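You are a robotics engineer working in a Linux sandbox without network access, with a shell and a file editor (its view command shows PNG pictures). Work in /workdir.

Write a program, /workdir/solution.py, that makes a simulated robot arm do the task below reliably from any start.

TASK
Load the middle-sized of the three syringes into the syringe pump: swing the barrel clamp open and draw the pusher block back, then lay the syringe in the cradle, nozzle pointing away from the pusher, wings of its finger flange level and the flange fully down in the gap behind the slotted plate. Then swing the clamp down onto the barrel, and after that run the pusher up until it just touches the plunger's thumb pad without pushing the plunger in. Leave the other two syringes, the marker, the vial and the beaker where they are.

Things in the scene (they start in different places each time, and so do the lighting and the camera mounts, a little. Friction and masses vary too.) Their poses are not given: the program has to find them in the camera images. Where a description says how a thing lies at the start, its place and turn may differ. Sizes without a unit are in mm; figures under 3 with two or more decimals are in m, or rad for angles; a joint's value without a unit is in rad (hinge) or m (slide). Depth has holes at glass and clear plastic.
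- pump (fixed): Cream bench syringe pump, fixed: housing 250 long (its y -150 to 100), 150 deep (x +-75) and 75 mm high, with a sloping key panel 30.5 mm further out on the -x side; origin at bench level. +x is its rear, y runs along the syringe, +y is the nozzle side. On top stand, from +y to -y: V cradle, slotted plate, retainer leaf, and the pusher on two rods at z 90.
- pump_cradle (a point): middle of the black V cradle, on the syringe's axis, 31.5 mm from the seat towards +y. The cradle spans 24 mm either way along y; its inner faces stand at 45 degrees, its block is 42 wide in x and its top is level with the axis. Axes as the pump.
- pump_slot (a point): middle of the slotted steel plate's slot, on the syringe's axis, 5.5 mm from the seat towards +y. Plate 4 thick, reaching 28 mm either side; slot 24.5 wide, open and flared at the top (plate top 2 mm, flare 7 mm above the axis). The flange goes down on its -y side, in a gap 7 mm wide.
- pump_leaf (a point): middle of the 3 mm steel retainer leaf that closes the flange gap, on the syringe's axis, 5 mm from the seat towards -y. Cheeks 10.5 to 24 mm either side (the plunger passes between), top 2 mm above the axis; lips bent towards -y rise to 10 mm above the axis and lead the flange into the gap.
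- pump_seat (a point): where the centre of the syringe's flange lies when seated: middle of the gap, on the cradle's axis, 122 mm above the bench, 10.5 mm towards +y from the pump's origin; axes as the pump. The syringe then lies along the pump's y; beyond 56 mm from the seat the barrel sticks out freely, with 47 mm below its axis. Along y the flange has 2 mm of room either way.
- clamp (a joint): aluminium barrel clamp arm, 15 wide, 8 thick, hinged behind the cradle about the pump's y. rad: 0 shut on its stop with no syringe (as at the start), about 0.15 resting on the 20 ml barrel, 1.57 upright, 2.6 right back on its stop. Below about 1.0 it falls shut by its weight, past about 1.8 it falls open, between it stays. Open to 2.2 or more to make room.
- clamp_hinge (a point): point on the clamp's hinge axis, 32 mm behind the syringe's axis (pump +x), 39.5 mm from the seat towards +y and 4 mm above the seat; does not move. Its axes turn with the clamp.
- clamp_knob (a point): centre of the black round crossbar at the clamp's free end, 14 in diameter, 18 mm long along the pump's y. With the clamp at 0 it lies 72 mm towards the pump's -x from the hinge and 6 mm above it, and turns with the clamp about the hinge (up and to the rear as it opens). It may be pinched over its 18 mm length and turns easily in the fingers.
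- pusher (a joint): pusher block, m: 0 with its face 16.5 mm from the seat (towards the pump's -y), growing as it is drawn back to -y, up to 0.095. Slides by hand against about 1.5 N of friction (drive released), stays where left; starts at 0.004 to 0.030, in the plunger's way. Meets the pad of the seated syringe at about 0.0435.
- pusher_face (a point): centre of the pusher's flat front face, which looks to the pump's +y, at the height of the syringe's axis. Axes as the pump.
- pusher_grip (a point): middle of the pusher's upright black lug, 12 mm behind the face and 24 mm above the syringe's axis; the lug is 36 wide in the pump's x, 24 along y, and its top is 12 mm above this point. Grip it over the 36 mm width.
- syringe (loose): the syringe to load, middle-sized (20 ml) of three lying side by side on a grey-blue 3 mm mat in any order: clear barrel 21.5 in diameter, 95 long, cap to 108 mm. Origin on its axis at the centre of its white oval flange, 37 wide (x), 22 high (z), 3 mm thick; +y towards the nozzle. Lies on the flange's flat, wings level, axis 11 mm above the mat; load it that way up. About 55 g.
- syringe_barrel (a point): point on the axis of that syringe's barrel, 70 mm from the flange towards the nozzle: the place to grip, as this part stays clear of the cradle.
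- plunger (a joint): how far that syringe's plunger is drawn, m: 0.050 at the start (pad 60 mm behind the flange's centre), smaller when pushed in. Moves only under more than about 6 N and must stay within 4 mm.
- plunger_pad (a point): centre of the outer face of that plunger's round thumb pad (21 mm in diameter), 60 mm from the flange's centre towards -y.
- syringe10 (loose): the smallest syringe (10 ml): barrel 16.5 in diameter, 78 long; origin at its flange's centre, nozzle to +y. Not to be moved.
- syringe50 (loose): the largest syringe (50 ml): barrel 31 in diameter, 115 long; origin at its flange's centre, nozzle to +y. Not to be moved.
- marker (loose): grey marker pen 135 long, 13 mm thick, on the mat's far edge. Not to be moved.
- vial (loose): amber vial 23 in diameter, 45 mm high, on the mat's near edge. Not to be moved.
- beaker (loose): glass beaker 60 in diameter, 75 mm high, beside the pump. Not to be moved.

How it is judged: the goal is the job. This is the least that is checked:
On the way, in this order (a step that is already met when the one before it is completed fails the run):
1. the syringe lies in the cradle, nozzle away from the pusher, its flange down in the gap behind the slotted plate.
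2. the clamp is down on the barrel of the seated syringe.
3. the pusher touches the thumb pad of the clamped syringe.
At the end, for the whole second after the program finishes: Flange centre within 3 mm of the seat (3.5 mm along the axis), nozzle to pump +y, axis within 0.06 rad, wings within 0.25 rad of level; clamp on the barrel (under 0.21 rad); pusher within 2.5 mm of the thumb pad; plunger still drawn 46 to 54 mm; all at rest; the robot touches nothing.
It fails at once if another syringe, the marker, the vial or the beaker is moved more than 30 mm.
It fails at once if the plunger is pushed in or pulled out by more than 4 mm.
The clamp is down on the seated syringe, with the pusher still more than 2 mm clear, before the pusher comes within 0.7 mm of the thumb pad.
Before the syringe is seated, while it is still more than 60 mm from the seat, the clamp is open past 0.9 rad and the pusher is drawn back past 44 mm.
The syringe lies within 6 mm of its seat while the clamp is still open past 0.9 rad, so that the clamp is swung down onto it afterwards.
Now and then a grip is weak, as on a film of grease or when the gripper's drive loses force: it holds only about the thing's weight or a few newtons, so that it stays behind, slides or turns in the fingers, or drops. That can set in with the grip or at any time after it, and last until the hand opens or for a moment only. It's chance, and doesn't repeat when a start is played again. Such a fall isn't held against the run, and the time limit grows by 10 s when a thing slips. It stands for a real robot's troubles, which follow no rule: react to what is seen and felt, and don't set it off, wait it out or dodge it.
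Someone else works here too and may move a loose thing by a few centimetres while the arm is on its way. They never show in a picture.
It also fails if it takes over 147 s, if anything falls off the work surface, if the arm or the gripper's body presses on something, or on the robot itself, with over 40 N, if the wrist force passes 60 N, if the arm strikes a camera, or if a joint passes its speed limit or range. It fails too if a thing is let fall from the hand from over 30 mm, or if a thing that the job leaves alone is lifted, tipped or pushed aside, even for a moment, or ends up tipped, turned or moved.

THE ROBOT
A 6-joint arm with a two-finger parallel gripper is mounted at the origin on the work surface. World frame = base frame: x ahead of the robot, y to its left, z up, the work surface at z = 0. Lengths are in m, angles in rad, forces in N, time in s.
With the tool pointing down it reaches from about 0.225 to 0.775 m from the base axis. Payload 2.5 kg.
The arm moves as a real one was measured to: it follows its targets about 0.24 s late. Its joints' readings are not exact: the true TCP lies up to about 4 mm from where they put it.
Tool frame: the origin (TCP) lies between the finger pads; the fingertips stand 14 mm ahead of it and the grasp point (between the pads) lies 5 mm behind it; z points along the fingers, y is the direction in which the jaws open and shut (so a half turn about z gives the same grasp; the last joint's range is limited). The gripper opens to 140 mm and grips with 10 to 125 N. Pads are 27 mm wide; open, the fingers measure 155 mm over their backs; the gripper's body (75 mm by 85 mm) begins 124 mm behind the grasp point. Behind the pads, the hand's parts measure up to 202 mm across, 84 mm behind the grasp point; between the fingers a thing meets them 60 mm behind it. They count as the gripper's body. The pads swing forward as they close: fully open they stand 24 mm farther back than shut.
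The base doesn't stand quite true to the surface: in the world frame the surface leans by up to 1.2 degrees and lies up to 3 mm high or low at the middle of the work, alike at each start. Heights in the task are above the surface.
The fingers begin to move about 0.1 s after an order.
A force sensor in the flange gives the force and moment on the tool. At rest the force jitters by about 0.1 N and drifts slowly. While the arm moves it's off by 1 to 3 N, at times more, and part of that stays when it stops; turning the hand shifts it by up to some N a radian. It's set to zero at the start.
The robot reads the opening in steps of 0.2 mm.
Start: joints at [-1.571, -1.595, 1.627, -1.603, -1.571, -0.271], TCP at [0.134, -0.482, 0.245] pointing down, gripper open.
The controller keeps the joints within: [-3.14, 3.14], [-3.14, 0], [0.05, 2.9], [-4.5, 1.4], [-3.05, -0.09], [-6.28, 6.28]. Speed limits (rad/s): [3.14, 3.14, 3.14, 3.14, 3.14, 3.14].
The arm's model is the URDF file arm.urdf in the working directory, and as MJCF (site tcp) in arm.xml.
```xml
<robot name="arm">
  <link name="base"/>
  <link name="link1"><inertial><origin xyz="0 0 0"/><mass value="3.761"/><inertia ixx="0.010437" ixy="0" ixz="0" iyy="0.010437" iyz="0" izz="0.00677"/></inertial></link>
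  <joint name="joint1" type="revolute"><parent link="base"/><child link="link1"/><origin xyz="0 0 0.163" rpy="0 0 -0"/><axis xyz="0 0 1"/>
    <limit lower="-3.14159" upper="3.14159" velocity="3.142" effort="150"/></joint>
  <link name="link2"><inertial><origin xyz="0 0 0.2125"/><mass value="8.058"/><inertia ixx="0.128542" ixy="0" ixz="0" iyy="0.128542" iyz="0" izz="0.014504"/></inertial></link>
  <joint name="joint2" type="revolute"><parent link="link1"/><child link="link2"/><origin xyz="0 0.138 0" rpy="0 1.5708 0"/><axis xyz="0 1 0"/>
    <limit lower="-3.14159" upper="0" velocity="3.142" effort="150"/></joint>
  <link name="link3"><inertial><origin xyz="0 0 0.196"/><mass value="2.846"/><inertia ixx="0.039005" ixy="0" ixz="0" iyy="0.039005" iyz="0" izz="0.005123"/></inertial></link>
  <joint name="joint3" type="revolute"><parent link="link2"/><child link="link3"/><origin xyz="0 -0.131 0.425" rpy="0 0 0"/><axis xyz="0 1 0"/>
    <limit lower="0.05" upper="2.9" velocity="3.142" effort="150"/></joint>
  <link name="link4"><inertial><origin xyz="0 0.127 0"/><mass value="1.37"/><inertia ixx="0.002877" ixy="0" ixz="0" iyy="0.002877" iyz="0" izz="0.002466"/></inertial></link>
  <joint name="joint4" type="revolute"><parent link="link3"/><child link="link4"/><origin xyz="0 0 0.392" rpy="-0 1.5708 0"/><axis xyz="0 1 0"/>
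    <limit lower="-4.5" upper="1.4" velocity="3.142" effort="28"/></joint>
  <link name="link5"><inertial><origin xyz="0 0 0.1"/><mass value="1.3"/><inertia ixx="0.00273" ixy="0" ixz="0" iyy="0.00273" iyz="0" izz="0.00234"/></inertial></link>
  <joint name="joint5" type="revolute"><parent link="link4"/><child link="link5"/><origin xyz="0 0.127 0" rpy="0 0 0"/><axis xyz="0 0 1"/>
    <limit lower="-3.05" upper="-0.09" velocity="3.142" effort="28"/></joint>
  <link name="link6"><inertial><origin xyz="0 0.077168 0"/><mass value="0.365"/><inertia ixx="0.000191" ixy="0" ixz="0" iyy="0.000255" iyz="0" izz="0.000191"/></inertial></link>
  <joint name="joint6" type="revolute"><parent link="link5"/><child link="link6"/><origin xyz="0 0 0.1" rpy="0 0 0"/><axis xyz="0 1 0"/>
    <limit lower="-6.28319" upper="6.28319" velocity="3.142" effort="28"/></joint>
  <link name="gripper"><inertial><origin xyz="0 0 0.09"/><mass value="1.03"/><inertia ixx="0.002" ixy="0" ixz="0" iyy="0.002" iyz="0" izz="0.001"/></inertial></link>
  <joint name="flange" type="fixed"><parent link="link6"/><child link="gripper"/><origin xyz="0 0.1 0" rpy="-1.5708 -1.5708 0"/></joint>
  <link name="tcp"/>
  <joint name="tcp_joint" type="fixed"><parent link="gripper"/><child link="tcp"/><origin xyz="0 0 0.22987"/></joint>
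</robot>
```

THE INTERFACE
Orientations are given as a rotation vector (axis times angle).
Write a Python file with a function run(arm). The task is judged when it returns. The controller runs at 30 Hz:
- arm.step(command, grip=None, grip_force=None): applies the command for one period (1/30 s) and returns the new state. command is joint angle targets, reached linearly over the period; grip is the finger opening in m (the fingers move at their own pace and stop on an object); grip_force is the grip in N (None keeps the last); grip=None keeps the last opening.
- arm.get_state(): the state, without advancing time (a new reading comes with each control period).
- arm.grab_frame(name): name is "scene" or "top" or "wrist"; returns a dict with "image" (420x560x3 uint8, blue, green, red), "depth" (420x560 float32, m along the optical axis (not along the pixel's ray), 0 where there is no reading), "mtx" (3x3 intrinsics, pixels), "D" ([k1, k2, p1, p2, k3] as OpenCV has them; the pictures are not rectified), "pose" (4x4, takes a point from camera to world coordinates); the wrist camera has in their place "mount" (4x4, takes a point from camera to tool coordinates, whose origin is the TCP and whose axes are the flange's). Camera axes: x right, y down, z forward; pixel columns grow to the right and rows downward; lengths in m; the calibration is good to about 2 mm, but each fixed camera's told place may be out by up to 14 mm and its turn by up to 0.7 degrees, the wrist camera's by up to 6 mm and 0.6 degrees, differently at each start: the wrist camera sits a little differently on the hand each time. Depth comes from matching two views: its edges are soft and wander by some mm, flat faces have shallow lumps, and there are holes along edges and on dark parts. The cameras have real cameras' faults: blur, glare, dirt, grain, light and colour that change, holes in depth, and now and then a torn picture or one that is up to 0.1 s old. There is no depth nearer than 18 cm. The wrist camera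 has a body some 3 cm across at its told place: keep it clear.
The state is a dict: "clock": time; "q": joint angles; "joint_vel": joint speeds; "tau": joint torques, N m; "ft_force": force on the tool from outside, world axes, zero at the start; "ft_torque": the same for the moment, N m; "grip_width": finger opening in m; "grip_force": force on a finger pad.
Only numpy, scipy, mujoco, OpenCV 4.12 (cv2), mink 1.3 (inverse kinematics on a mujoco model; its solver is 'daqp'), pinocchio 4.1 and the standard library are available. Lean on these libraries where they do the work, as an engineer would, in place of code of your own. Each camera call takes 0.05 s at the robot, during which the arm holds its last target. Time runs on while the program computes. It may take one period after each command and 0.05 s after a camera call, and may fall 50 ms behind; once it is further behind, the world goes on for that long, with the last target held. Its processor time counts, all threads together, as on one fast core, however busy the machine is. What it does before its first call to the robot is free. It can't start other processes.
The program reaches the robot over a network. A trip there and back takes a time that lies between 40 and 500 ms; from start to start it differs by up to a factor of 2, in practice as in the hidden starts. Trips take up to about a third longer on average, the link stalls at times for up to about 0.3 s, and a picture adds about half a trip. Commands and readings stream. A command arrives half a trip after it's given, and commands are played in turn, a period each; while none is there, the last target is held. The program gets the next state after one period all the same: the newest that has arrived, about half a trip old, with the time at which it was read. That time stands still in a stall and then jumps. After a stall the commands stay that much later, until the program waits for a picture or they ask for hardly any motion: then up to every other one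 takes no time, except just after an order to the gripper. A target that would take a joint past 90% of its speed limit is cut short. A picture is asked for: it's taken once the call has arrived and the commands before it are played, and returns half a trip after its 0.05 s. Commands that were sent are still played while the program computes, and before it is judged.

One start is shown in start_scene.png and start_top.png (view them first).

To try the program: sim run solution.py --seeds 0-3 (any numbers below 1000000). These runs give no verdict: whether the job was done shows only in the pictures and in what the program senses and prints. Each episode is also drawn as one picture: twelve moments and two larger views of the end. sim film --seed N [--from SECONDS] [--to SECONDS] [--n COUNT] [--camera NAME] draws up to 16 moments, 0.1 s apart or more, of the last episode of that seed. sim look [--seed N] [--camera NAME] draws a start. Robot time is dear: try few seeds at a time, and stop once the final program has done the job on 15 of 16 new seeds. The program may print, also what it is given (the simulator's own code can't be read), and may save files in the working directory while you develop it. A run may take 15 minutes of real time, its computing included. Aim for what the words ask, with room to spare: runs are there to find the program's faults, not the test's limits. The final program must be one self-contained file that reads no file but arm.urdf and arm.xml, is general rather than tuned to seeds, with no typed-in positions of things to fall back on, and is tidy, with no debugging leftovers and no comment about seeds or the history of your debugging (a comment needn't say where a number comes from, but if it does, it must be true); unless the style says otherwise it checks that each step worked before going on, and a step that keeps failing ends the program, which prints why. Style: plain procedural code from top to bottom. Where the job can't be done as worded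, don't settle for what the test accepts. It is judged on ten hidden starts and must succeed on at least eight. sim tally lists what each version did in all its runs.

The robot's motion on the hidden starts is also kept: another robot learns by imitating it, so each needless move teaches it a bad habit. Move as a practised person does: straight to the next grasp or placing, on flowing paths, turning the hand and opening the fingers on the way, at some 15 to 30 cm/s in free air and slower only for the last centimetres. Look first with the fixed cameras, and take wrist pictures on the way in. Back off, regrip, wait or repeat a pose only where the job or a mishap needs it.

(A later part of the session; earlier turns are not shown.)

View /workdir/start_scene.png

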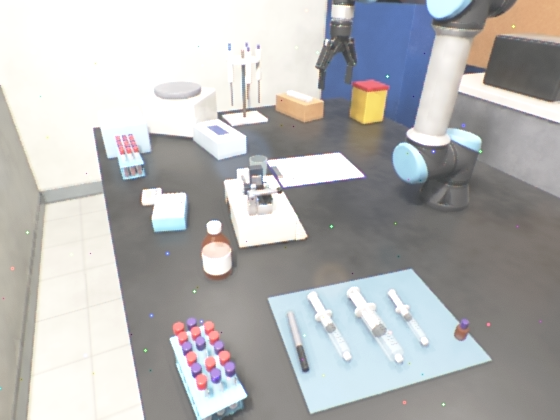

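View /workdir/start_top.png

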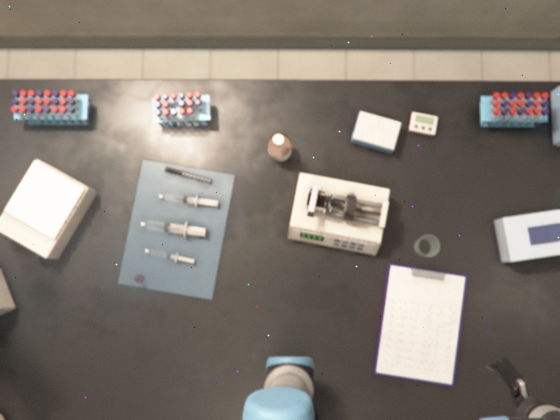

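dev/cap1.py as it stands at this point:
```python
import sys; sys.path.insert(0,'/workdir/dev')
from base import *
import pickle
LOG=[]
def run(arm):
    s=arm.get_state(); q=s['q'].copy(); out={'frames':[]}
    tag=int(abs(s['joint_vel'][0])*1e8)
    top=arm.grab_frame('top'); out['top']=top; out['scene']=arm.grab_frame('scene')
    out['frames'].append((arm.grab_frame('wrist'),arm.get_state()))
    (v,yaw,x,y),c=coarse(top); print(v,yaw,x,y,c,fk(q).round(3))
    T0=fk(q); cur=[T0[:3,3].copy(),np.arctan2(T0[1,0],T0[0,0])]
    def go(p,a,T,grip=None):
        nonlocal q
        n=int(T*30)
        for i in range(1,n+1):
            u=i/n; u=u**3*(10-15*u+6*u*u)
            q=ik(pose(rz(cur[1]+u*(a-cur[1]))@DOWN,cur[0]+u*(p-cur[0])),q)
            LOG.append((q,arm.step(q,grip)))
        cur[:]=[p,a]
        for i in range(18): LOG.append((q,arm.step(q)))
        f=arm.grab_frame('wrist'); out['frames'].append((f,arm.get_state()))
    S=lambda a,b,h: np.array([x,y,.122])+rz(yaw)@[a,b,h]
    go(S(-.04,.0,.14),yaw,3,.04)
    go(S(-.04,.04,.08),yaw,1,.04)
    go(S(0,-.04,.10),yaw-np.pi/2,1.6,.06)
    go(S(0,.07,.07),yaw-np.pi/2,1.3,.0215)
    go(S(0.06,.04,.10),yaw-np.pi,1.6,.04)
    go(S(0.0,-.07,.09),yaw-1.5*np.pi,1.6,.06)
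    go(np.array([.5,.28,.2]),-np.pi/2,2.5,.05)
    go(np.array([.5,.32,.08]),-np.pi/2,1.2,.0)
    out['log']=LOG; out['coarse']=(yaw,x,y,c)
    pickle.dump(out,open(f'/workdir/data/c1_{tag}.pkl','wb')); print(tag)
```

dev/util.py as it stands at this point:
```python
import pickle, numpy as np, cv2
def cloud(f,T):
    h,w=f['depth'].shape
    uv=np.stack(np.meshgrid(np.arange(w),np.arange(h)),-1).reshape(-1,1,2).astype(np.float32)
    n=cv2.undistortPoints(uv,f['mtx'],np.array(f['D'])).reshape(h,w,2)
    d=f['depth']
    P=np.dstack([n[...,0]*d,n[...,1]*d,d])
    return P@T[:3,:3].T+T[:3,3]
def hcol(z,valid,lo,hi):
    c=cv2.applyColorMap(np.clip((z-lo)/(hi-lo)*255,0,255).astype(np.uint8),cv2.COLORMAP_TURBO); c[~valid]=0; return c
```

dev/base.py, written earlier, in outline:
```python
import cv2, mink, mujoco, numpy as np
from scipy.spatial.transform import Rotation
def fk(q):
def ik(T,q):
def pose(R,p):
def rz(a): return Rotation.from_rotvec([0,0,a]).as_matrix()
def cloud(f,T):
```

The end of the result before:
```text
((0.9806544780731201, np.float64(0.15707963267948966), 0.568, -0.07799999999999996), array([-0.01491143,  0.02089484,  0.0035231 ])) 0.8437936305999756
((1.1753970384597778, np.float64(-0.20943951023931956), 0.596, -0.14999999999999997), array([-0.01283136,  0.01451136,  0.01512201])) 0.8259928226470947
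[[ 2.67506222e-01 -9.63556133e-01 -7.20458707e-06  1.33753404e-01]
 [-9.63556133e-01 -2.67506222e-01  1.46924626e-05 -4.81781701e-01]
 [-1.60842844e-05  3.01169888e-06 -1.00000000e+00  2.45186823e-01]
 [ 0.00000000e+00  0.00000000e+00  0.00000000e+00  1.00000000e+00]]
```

```bash
cd /workdir; sim run dev/cap1.py --seeds 0-1; ls data pics
```

```text
seed 0: ran (26.33 s, 0.59 s of it while the program computed)
  peaks (forces smoothed over 0.04 s; joint_speed as a share of its limit): {'wrist_N': 0.63, 'joint_speed': 0.57}
  printed:
    1.1753970384597778 -0.20943951023931956 0.596 -0.14999999999999997 [-0.01283136  0.01451136  0.01512201] [[ 0.268 -0.964 -0.     0.134]
     [-0.964 -0.268  0.    -0.482]
     [-0.     0.    -1.     0.245]
     [ 0.     0.     0.     1.   ]]
    85293
seed 1: ran (26.93 s, 0.59 s of it while the program computed)
  peaks (forces smoothed over 0.04 s; joint_speed as a share of its limit): {'wrist_N': 0.66, 'joint_speed': 0.55}
  printed:
    0.9806544780731201 0.15707963267948966 0.568 -0.07799999999999996 [-0.01491143  0.02089484  0.0035231 ] [[ 0.267 -0.964 -0.     0.134]
     [-0.964 -0.267  0.    -0.482]
     [-0.     0.    -1.     0.245]
     [ 0.     0.     0.     1.   ]]
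    75451
seed 0 drawn, picture: /workdir/pics/film_4_0.png
seed 1 drawn, picture: /workdir/pics/film_4_1.png
2 run
data:
c0_0.pkl
c0_1.pkl
c1_75451.pkl
c1_85293.pkl

pics:
film_4_0.png
film_4_1.png
look_1.png
look_2.png
look_3.png
look_4.png
look_5.png
```

```bash
cd /workdir; python3 -c "
import sys; sys.path.insert(0,'dev')
from util import *
from base import fk
for nm,t in (('a',85293),('b',75451)):
    o=pickle.load(open(f'data/c1_{t}.pkl','rb'))
    ims=[f['image'] for f,s in o['frames']]
    cv2.imwrite(f'/tmp/{nm}.png',np.vstack([np.hstack(ims[i:i+3]) for i in (0,3,6)]))
    ims=[hcol(cloud(f,fk(s['q'])@f['mount'])[...,2],f['depth']>0,-.01,.18) for f,s in o['frames']]
    cv2.imwrite(f'/tmp/{nm}d.png',np.vstack([np.hstack(ims[i:i+3]) for i in (0,3,6)]))
    print(o['frames'][0][0]['mount'])
"
```

View /tmp/a.png

View /tmp/b.png

View /tmp/ad.png

View /workdir/pics/film_4_0.png

```text
[[ 6.64289353e-05 -9.67683139e-01 -2.52169263e-01  8.51376385e-02]
 [ 9.99999982e-01  1.08461066e-04 -1.52782343e-04 -5.05200162e-03]
 [ 1.75195444e-04 -2.52169249e-01  9.67683130e-01 -2.09975078e-01]
 [ 0.00000000e+00  0.00000000e+00  0.00000000e+00  1.00000000e+00]]
[[ 6.64289353e-05 -9.67683139e-01 -2.52169263e-01  8.51375911e-02]
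 [ 9.99999982e-01  1.08461066e-04 -1.52782343e-04 -5.05130479e-03]
 [ 1.75195444e-04 -2.52169249e-01  9.67683130e-01 -2.09983962e-01]
 [ 0.00000000e+00  0.00000000e+00  0.00000000e+00  1.00000000e+00]]
```

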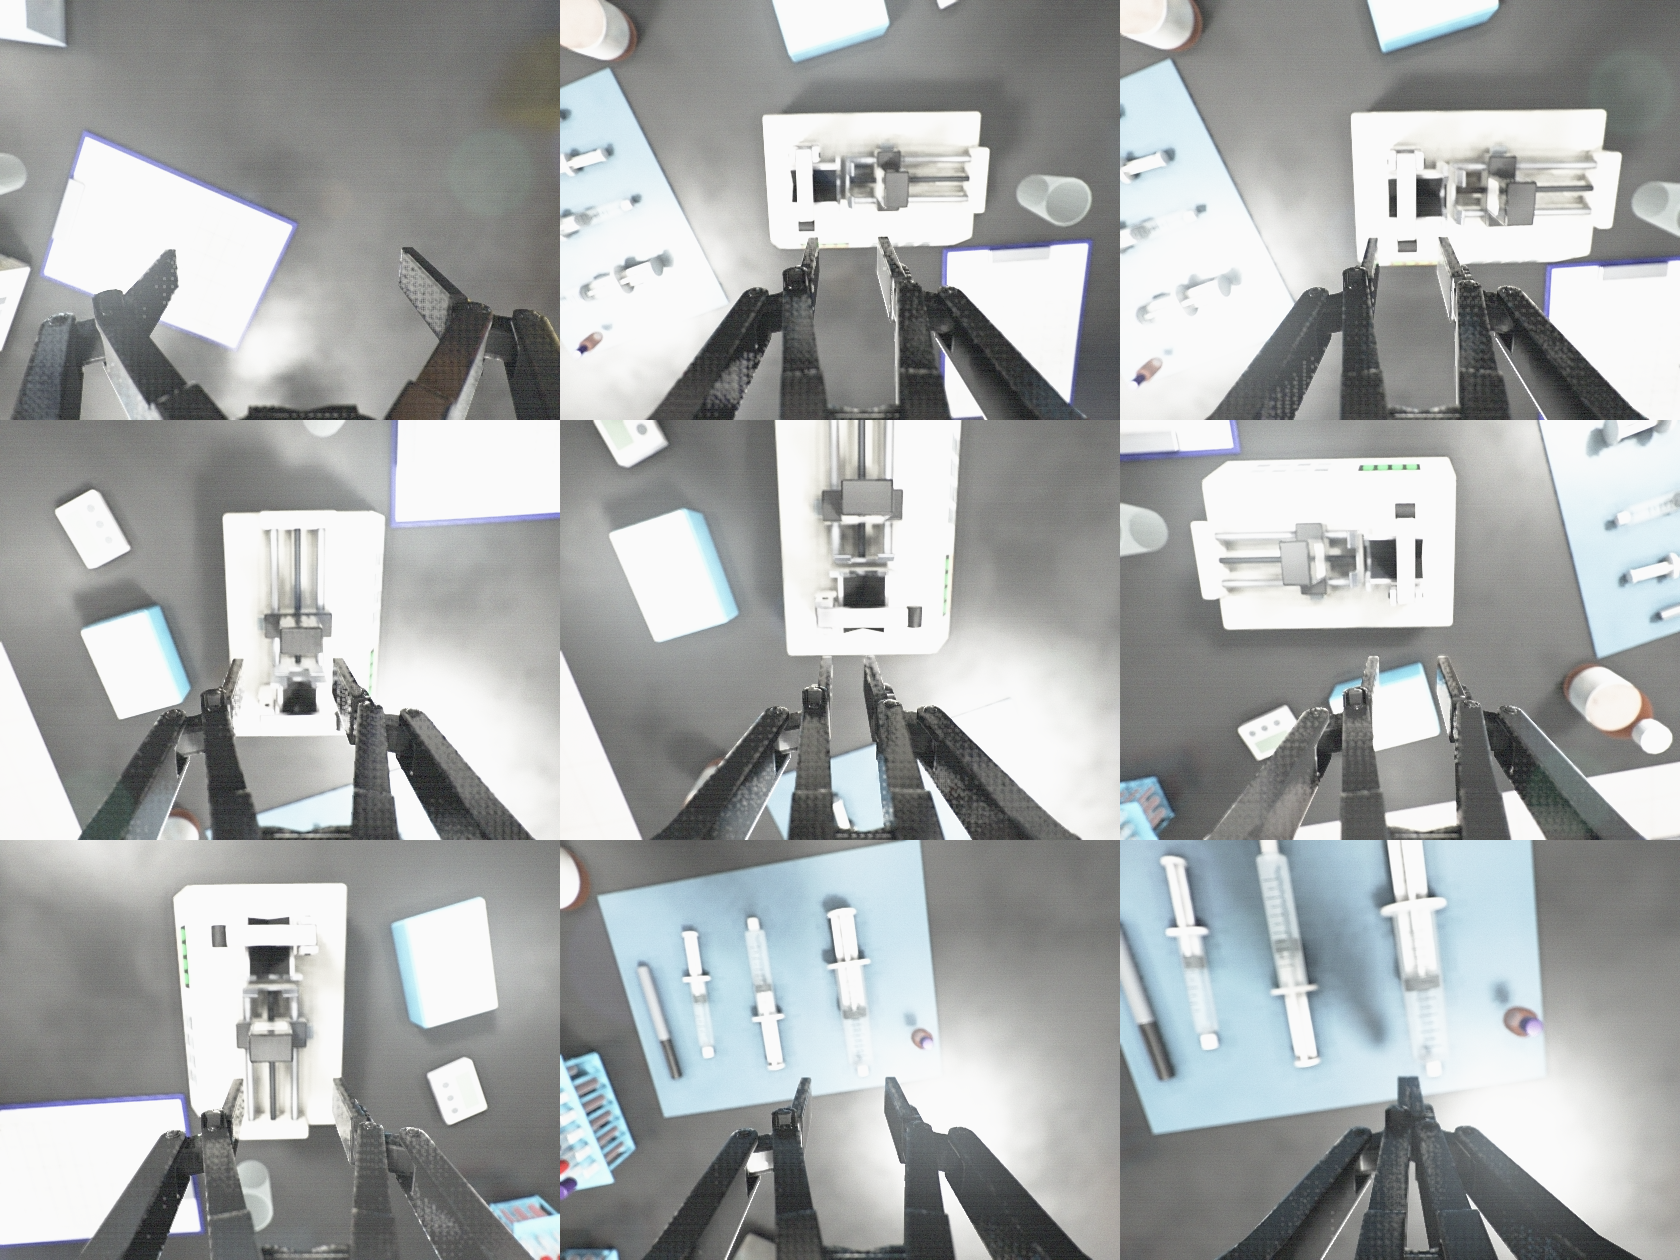

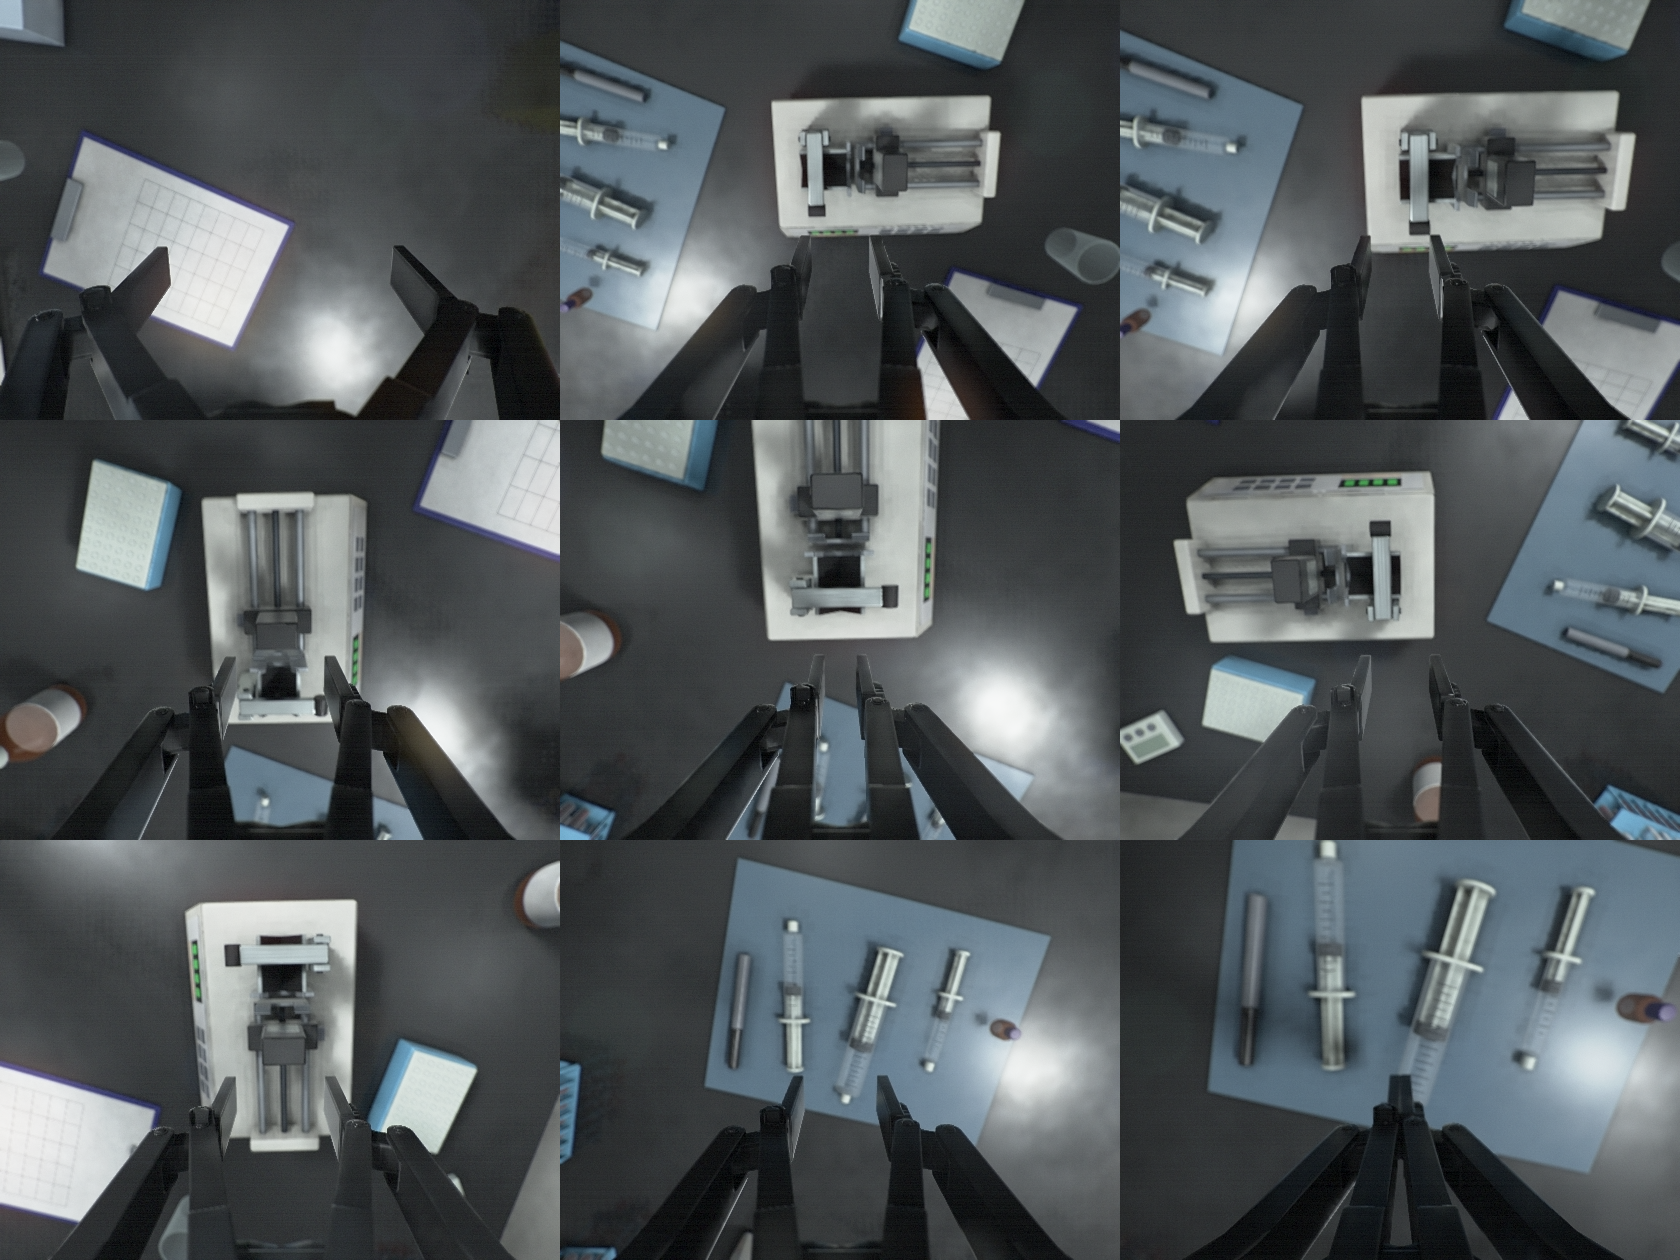

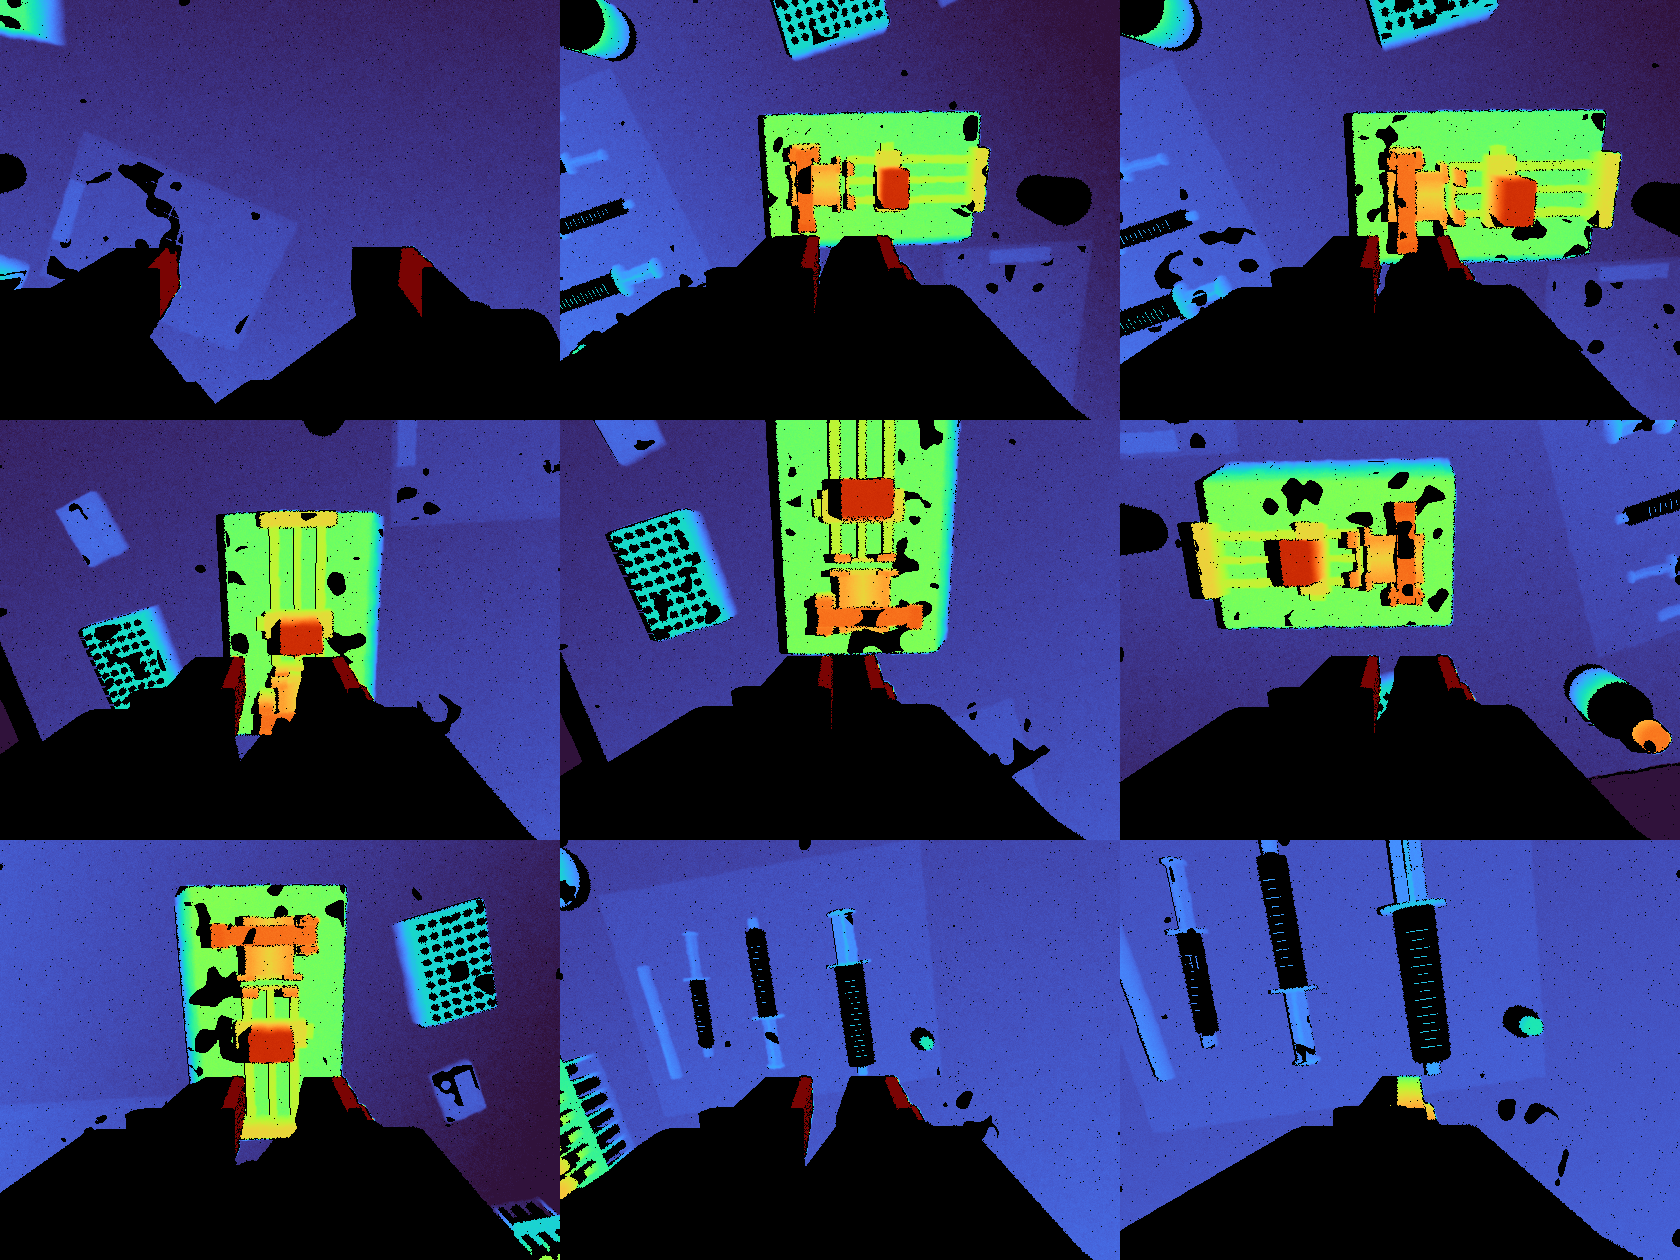

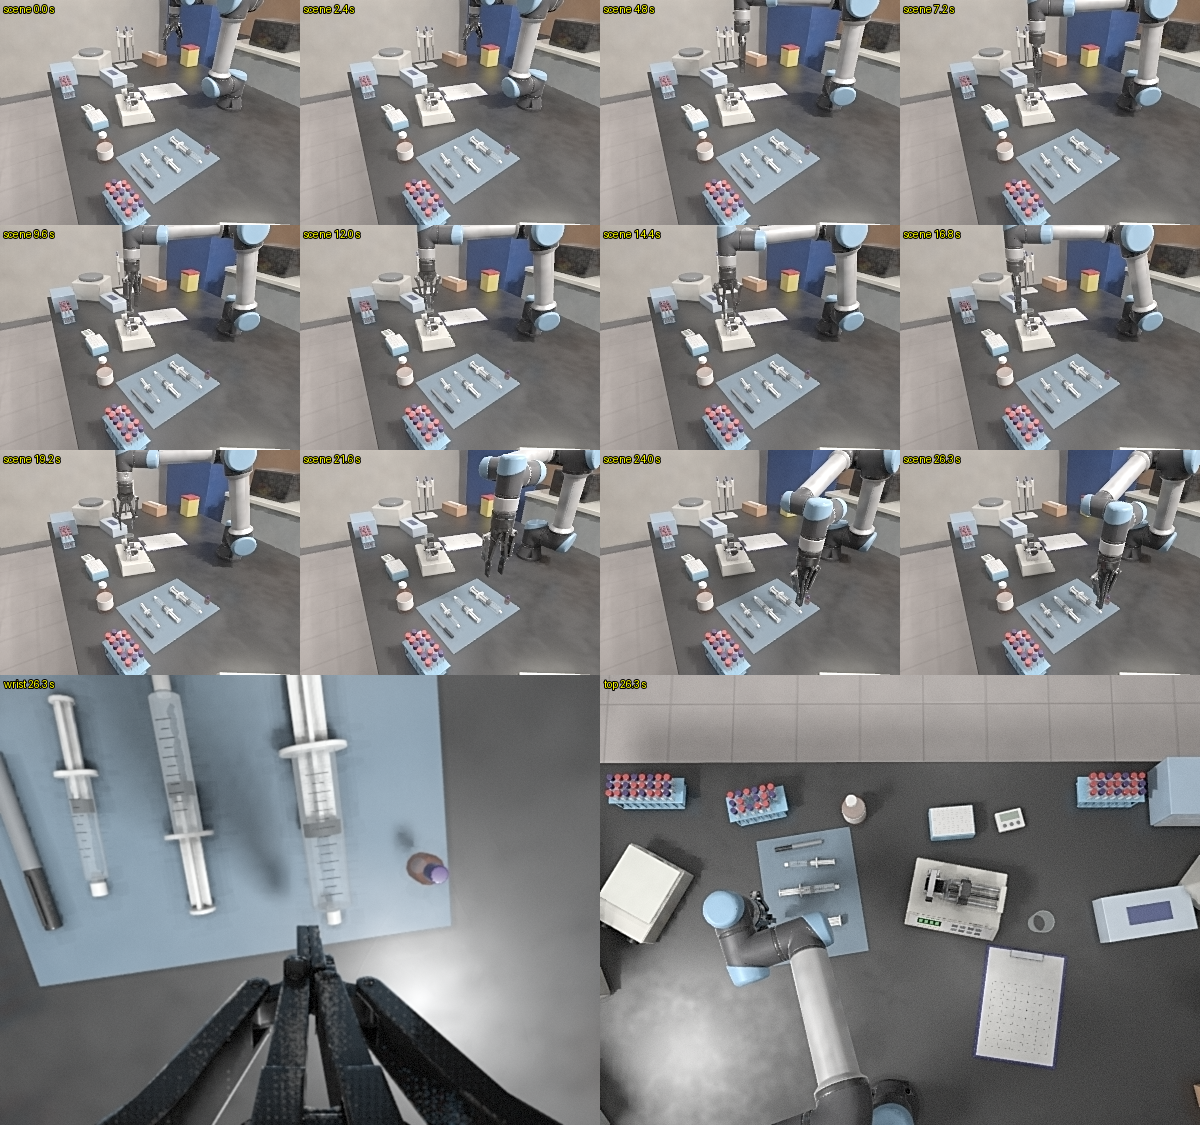

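```bash
cd /workdir; python3 -c "
import sys; sys.path.insert(0,'dev')
from util import *
from base import fk
rows=[]
for nm,t in (('a',85293),('b',75451)):
    o=pickle.load(open(f'data/c1_{t}.pkl','rb'))
    f,s=o['frames'][4]
    z=cloud(f,fk(s['q'])@f['mount'])[...,2]
    c=(slice(30,270),slice(200,400))
    rows.append(np.hstack([cv2.resize(x[c],None,fx=4,fy=4,interpolation=cv2.INTER_NEAREST) for x in (f['image'],hcol(z,f['depth']>0,.06,.17))]))
    Q=np.array([q for q,s in o['log']]); t=np.array([s['clock'] for q,s in o['log']]); R=np.array([s['q'] for q,s in o['log']])
    print(np.c_[t,Q[:,0],R[:,0]][:108:4].round(4))
    print([ (round(s['clock'],2), (s['q']-Q[np.argmin(np.abs(Q-s['q']).sum(1))]).round(5).tolist(), s['ft_force'].round(2).tolist(),s['grip_width']) for f,s in o['frames']])
cv2.imwrite('/tmp/a.png',np.vstack(rows))
"
```

View /tmp/a.png

```text
[[ 2.0167 -1.5713 -1.5713]
 [ 2.1667 -1.5699 -1.5713]
 [ 2.2583 -1.5638 -1.5713]
 [ 2.4333 -1.55   -1.5713]
 [ 2.55   -1.5264 -1.571 ]
 [ 2.6583 -1.4913 -1.5696]
 [ 2.825  -1.4436 -1.5621]
 [ 2.95   -1.3824 -1.5514]
 [ 3.0833 -1.308  -1.5327]
 [ 3.175  -1.2217 -1.5135]
 [ 3.35   -1.1265 -1.4607]
 [ 3.4833 -1.0265 -1.4055]
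 [ 3.575  -0.9269 -1.36  ]
 [ 3.7667 -0.8325 -1.2464]
 [ 3.8583 -0.7472 -1.1846]
 [ 4.025  -0.6735 -1.0649]
 [ 4.15   -0.6128 -0.9731]
 [ 4.2917 -0.5651 -0.8724]
 [ 4.4083 -0.5299 -0.7954]
 [ 4.55   -0.5061 -0.7122]
 [ 4.6917 -0.4922 -0.6423]
 [ 4.7833 -0.4859 -0.6047]
 [ 4.9667 -0.4845 -0.547 ]
 [ 5.1    -0.4845 -0.5189]
 [ 5.2333 -0.4845 -0.5009]
 [ 5.3583 -0.4845 -0.4915]
 [ 5.5    -0.4845 -0.4868]]
[(1.38, [-1e-05, 2e-05, -3e-05, 2e-05, -1e-05, 1e-05], [-0.1, -0.17, 0.03], 0.140058), (6.1, [-0.0, 1e-05, 0.0, 1e-05, 0.0, -0.0], [-11.46, -3.92, -0.32], 0.03999), (8.23, [1e-05, 0.0, 1e-05, -2e-05, 0.0, 1e-05], [-10.57, -3.75, 0.19], 0.03999), (10.92, [1e-05, -1e-05, 1e-05, -0.0, -0.0, -6e-05], [4.65, -1.39, 0.07], 0.060078), (13.38, [1e-05, -0.0, -0.0, -0.0, 1e-05, 0.0], [5.09, -2.76, 0.04], 0.021575999999999998), (16.06, [-1e-05, -1e-05, 1e-05, -1e-05, -0.0, -4e-05], [6.95, -17.33, -0.8], 0.03999), (18.88, [-1e-05, 1e-05, -3e-05, 1e-05, -0.0, 0.0], [-9.21, -20.18, -0.14], 0.060078), (22.49, [-1e-05, -1e-05, -0.0, -1e-05, -0.0, 1e-05], [2.68, -0.75, -0.47], 0.050033999999999995), (24.89, [-1e-05, -1e-05, -2e-05, 2e-05, -0.0, -1e-05], [2.36, -0.63, 0.44], 0.0)]
[[ 2.1917 -1.5713 -1.5713]
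 [ 2.3417 -1.57   -1.5713]
 [ 2.4917 -1.5643 -1.5713]
 [ 2.6167 -1.5513 -1.5713]
 [ 2.725  -1.5291 -1.5712]
 [ 2.8833 -1.4958 -1.5698]
 [ 3.025  -1.4498 -1.5644]
 [ 3.125  -1.39   -1.5578]
 [ 3.225  -1.3157 -1.5471]
 [ 3.4167 -1.2274 -1.5111]
 [ 3.5583 -1.1274 -1.4691]
 [ 3.675  -1.0199 -1.4235]
 [ 3.8167 -0.9105 -1.3538]
 [ 3.9583 -0.8052 -1.2684]
 [ 4.0917 -0.7091 -1.1754]
 [ 4.2167 -0.6256 -1.08  ]
 [ 4.325  -0.5567 -0.9938]
 [ 4.4833 -0.5025 -0.8683]
 [ 4.625  -0.4626 -0.7702]
 [ 4.7583 -0.4357 -0.6859]
 [ 4.875  -0.4198 -0.6191]
 [ 5.     -0.4128 -0.5578]
 [ 5.1333 -0.4112 -0.5054]
 [ 5.275  -0.4112 -0.4644]
 [ 5.425  -0.4112 -0.4361]
 [ 5.5417 -0.4112 -0.4232]
 [ 5.6833 -0.4112 -0.4154]]
[(1.55, [1e-05, 1e-05, -1e-05, 0.0, -1e-05, 1e-05], [0.26, -0.14, 0.19], 0.140058), (6.34, [0.0, -0.0, 0.0, 0.0, 1e-05, 0.0], [0.94, 10.43, 0.01], 0.03999), (8.45, [-1e-05, -0.0, -3e-05, 2e-05, -1e-05, -0.0], [2.49, 10.32, 0.55], 0.03999), (11.32, [-0.0, -0.0, -0.0, 0.0, -1e-05, 4e-05], [0.16, 0.08, -0.34], 0.060078), (13.79, [0.0, 1e-05, 0.0, -0.0, -1e-05, 0.0], [0.18, 0.13, 0.12], 0.021575999999999998), (16.61, [-0.0, -1e-05, 1e-05, 0.0, -0.0, -6e-05], [-11.91, 2.41, 0.15], 0.03999), (19.37, [0.0, -1e-05, -1e-05, 0.0, -0.0, 3e-05], [-7.91, 12.26, -0.0], 0.060078), (23.07, [-0.0, 0.0, 0.0, 0.0, -0.0, 0.0], [-1.38, 0.02, 0.73], 0.050033999999999995), (25.48, [1e-05, 1e-05, 1e-05, -2e-05, -0.0, 1e-05], [-0.99, -0.1, 0.53], 0.0)]
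```

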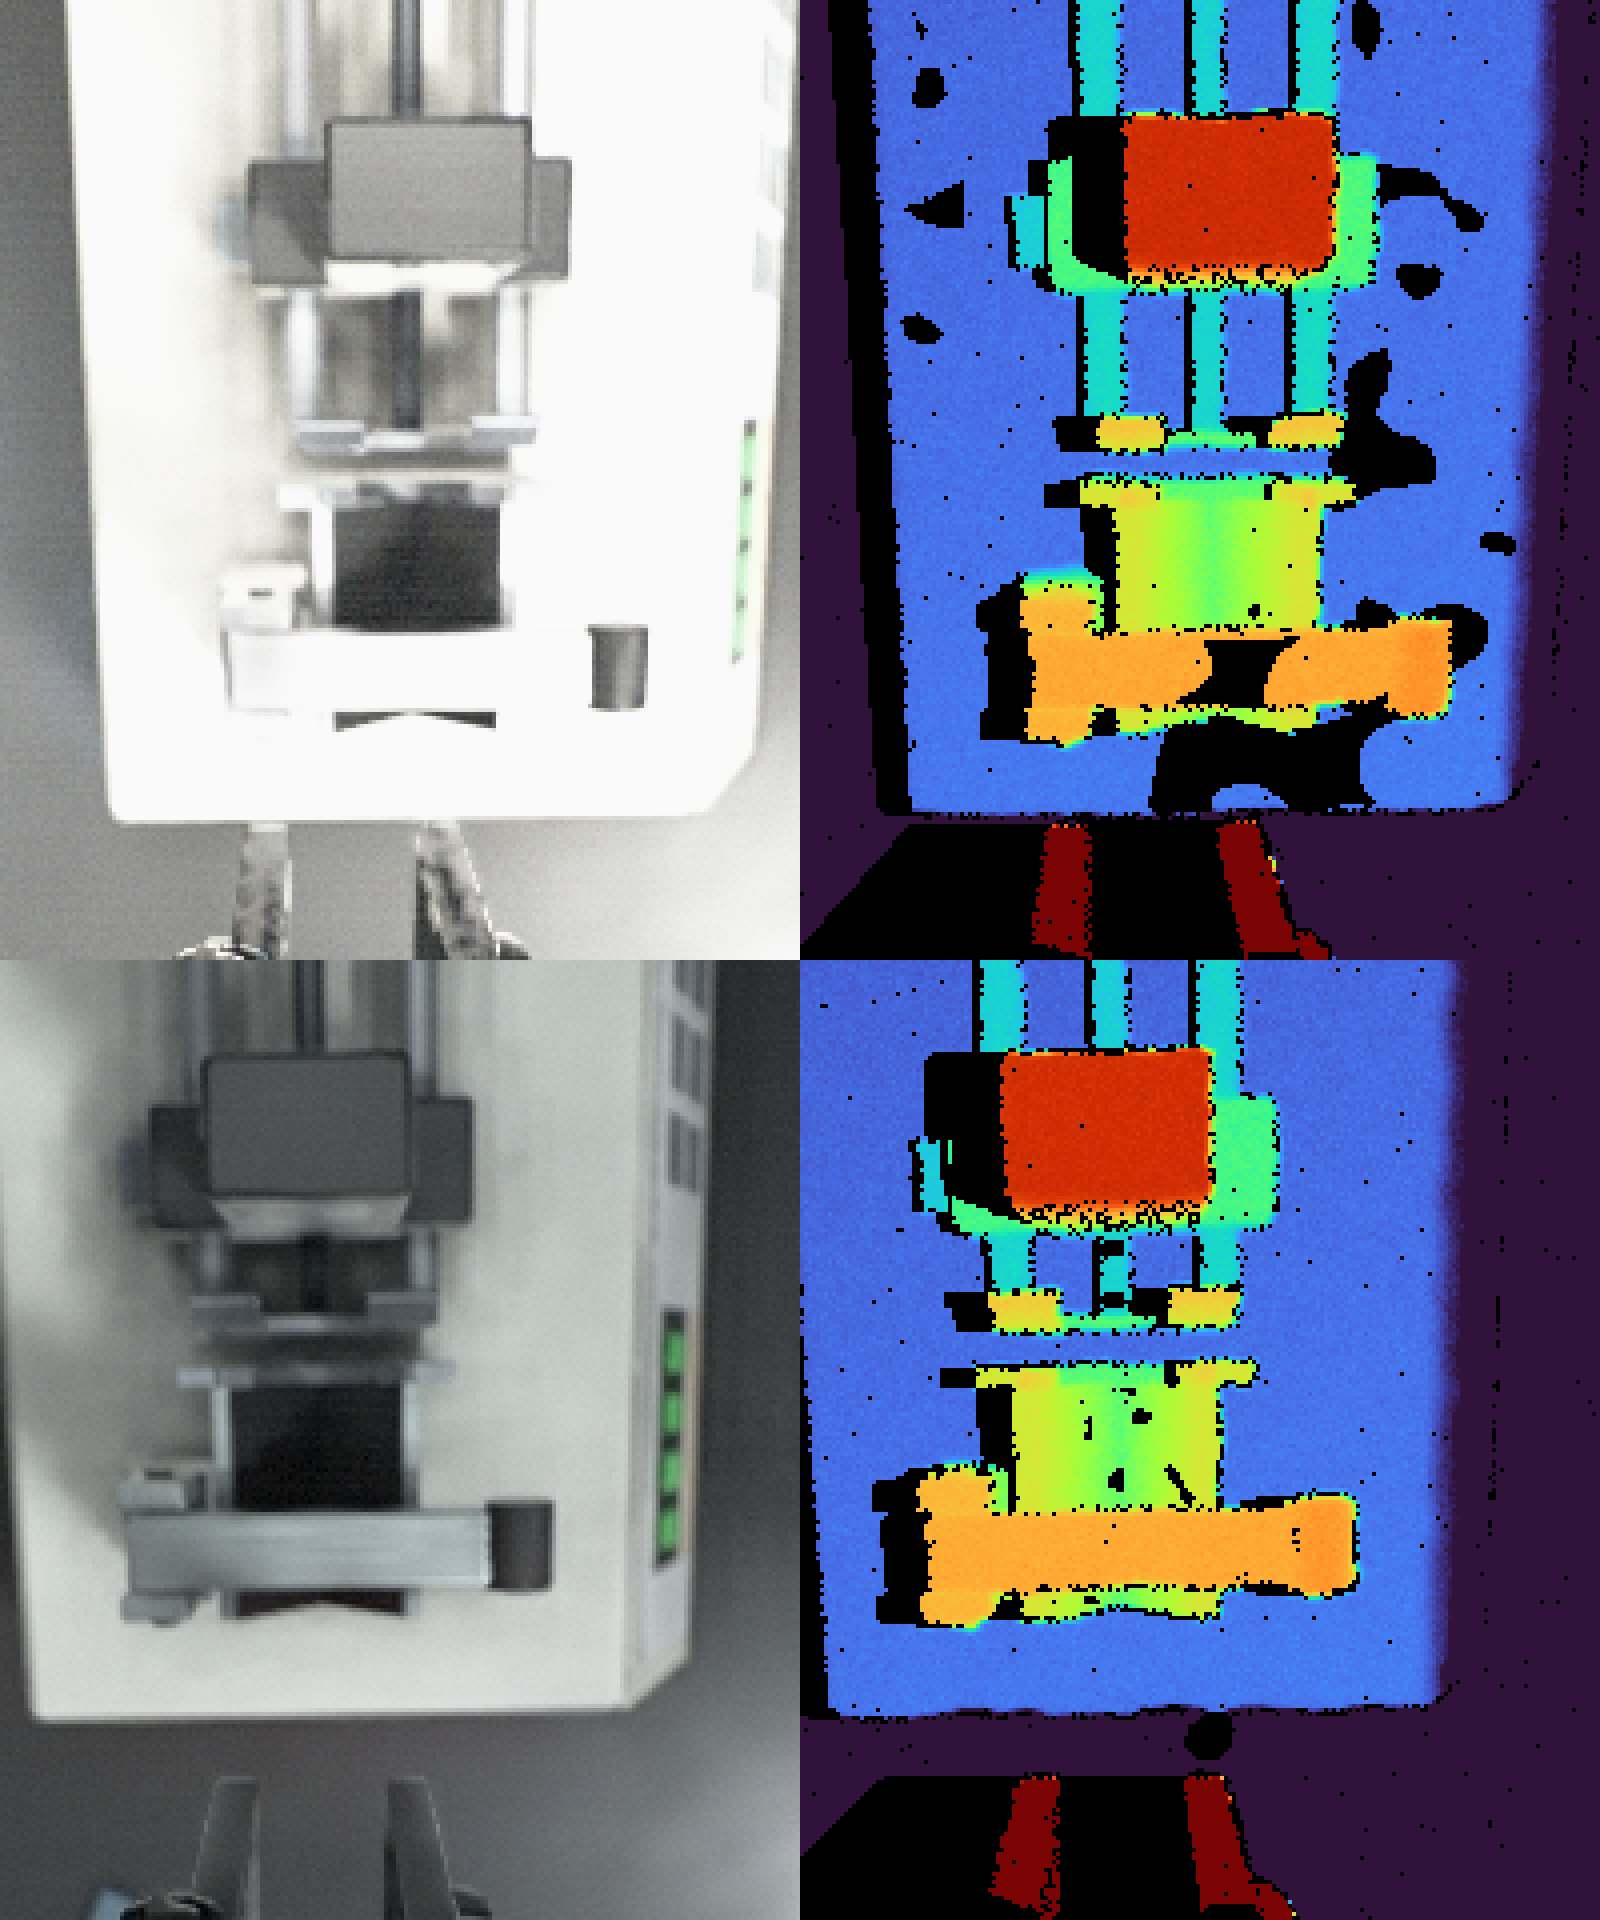

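```bash
cd /workdir; cat > dev/edge.py <<'E'
import sys; sys.path.insert(0,'/workdir/dev')
from base import *
from util import hcol
import pickle
from scipy.optimize import least_squares
from scipy.ndimage import map_coordinates
def inv(T): return np.linalg.inv(T)
def app(T,P): return P@T[:3,:3].T+T[:3,3]
def dT(v): return pose(Rotation.from_rotvec(v[3:6]).as_matrix(),v[:3])
def proj(f,P): return cv2.projectPoints(np.ascontiguousarray(P.reshape(-1,1,3),float),np.zeros(3),np.zeros(3),f['mtx'],np.array(f['D']))[0].reshape(-1,2)
def segs():
    # (a,b,moves with pusher)
    S=[((75,-150,-47),(75,80,-47),0),((-70,89.5,-47),(70,89.5,-47),0),((-70,-160.5,-47),(-45,-160.5,-47),0),((45,-160.5,-47),(70,-160.5,-47),0),
       ((18,-38,36),(18,-19,36),1),((-18,-38,36),(-18,-19,36),1),((-16,-40.5,36),(16,-40.5,36),1),((-16,-16.5,36),(16,-16.5,36),1),
       ((-45,30.5,13),(-35,30.5,13),0),((-45,48.5,13),(-35,48.5,13),0),((-47,32,10),(-47,47,10),0)]
    return S
def fitB(f,C,p,show=False):
    g=cv2.GaussianBlur(f['image'].astype(np.float32).mean(2),(0,0),.7)
    Pts=[];Dir=[];Mv=[]
    for a,b,m in segs():
        a=np.array(a)/1e3;b=np.array(b)/1e3;n=max(4,int(np.linalg.norm(b-a)/(.008 if not m else .003)))
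        Pts+=list(np.linspace(a,b,n));Dir+=[(b-a)/np.linalg.norm(b-a)]*n;Mv+=[m]*n
    Pts,Dir,Mv=map(np.array,(Pts,Dir,Mv))
    Pc=cloud(f,np.eye(4))[::2,::2][f['depth'][::2,::2]>0]
    for rng in (6,4,2,2):
        X=Pts-np.outer(Mv,[0,p,0]); u=proj(f,app(C,X)); t=proj(f,app(C,X+Dir*.001))-u; t/=np.linalg.norm(t,axis=1)[:,None]; n=t[:,::-1]*[1,-1]
        s=np.arange(-rng,rng+.01,.1); L=u[:,None]+s[None,:,None]*n[:,None]
        smp=lambda L: map_coordinates(g,[L[...,1],L[...,0]],order=1,mode='nearest')
        G=np.abs(smp(L+.5*n[:,None])-smp(L-.5*n[:,None])); k=G.argmax(1); ok=(G.max(1)>4)&(k>0)&(k<len(s)-1)
        e=u+s[k][:,None]*n
        Q=app(inv(C),Pc); top=(abs(Q[:,2]+.047)<.006)&(abs(Q[:,0])<.07)&(abs(Q[:,0])>.05)&(Q[:,1]<.08)&(Q[:,1]>-.15)
        Qt=Pc[top]
        def r(v):
            Cn=C@dT(v)
            a=((proj(f,app(Cn,Pts-np.outer(Mv,[0,p+v[6],0])))-e)*n).sum(1)[ok]
            b=(app(inv(Cn),Qt)[:,2]+.047)*1e3*.3
            return np.r_[a,b]
        o=least_squares(r,np.zeros(7),loss='cauchy',f_scale=.5,x_scale=.001); C=C@dT(o.x); p+=o.x[6]
    return C,p,np.median(abs(o.fun[:ok.sum()]))
def initA(f,C):
    Pc=cloud(f,np.eye(4))[f['depth']>0]
    for it in range(3):
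        Q=app(inv(C),Pc); k=(abs(Q[:,2]+.047)<.02)&(abs(Q[:,0])<.06)&(abs(Q[:,1]+.03)<.1)
        A=np.c_[Q[k,:2],np.ones(k.sum())]; z=Q[k,2]+.047; c=np.array([0,0,np.percentile(z,35)])
        for tol in(.006,.003,.002): m=abs(z-A@c)<tol; c=np.linalg.lstsq(A[m],z[m],rcond=None)[0]
        C=C@dT(np.array([0,0,c[2],c[1],-c[0],0]))
    Q=app(inv(C),Pc)
    def sdf(Q,c,h):
        d=abs(Q-c)-h; return np.linalg.norm(np.maximum(d,0),axis=1)
    k=(abs(Q[:,2]+.047)<.002)&(abs(Q[:,0])<.12)&(abs(Q[:,1]+.035)<.17); Qt=Q[k][::3]
    k=(abs(Q[:,2]-.036)<.003)&(abs(Q[:,0])<.06)&(abs(Q[:,1]+.05)<.07); Ql=Q[k]
    def r(v):
        T=inv(dT(np.array([v[0],v[1],0,0,0,v[2]])))
        return np.r_[sdf(app(T,Qt)[:,:2],[0,-.0355],[.073,.123]),sdf(app(T,Ql)[:,:2],[0,-.0285-v[3]],[.016,.01])]*1e3
    v=least_squares(r,[0,0,0,.02],loss='soft_l1',x_scale=.001).x
    return C@dT(np.array([v[0],v[1],0,0,0,v[2]])),v[3]
if __name__=='__main__':
  for t in (85293,75451):
    o=pickle.load(open(f'data/c1_{t}.pkl','rb')); yaw,x,y,c=o['coarse']; W=pose(rz(yaw),[x,y,.122]); fits=[]
    for f,s in o['frames'][1:7]:
        Tc=fk(s['q'])@f['mount']; C,p=initA(f,inv(Tc)@W); W=Tc@C
        Cb,pb,res=fitB(f,C,p); Wb=Tc@Cb
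        print((W[:3,3]*1e3).round(1),round(p*1e3,1),'|',(Wb[:3,3]*1e3).round(1),np.degrees(Rotation.from_matrix(Wb[:3,:3]).as_rotvec()).round(2),round(pb*1e3,2),round(res,2))
        fits.append((Cb,pb))
    pickle.dump(fits,open(f'data/fit_{t}.pkl','wb'))
E
python3 dev/edge.py
```

```text
[ 580.1 -143.7  122.4] 20.7 | [ 579.5 -143.9  122.3] [  1.3    0.94 -11.14] 20.45 0.38
[ 579.7 -144.6  121.9] 19.9 | [ 579.7 -144.8  121.8] [  1.28   0.99 -11.03] 19.88 0.29
[ 583.8 -146.1  122.8] 18.3 | [ 584.  -143.6  122.9] [  0.97   0.31 -11.13] 20.46 0.27
[ 583.5 -142.9  122.4] 20.6 | [ 583.4 -143.8  122.3] [  0.91   0.32 -11.27] 19.78 0.39
[ 584.7 -147.8  123.4] 19.6 | [ 585.1 -147.3  123.4] [  0.22   0.67 -11.13] 20.22 0.22
[ 581.6 -147.2  122.8] 21.3 | [ 581.3 -148.7  122.7] [  0.62   1.36 -11.05] 20.34 0.31
[568.4 -86.  121.6] 7.9 | [567.3 -87.1 121.5] [ 1.    0.85 10.52] 7.32 0.31
[568.7 -86.2 121.3] 8.0 | [568.4 -87.3 121.3] [ 1.01  0.94 10.19] 7.16 0.33
[577.3 -89.6 122.4] 8.0 | [576.1 -88.6 122.3] [ 1.03  0.49 10.26] 8.87 0.44
[576.7 -88.7 121.6] 8.2 | [575.8 -90.1 121.5] [ 1.04  0.59 10.14] 7.15 0.39
[574.2 -97.8 122.5] 7.3 | [573.6 -98.2 122.5] [ 0.7   0.42 10.34] 7.06 0.24
[566.4 -94.6 122.3] 7.9 | [566.1 -95.7 122.2] [ 0.64  0.82 10.32] 7.31 0.33
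```

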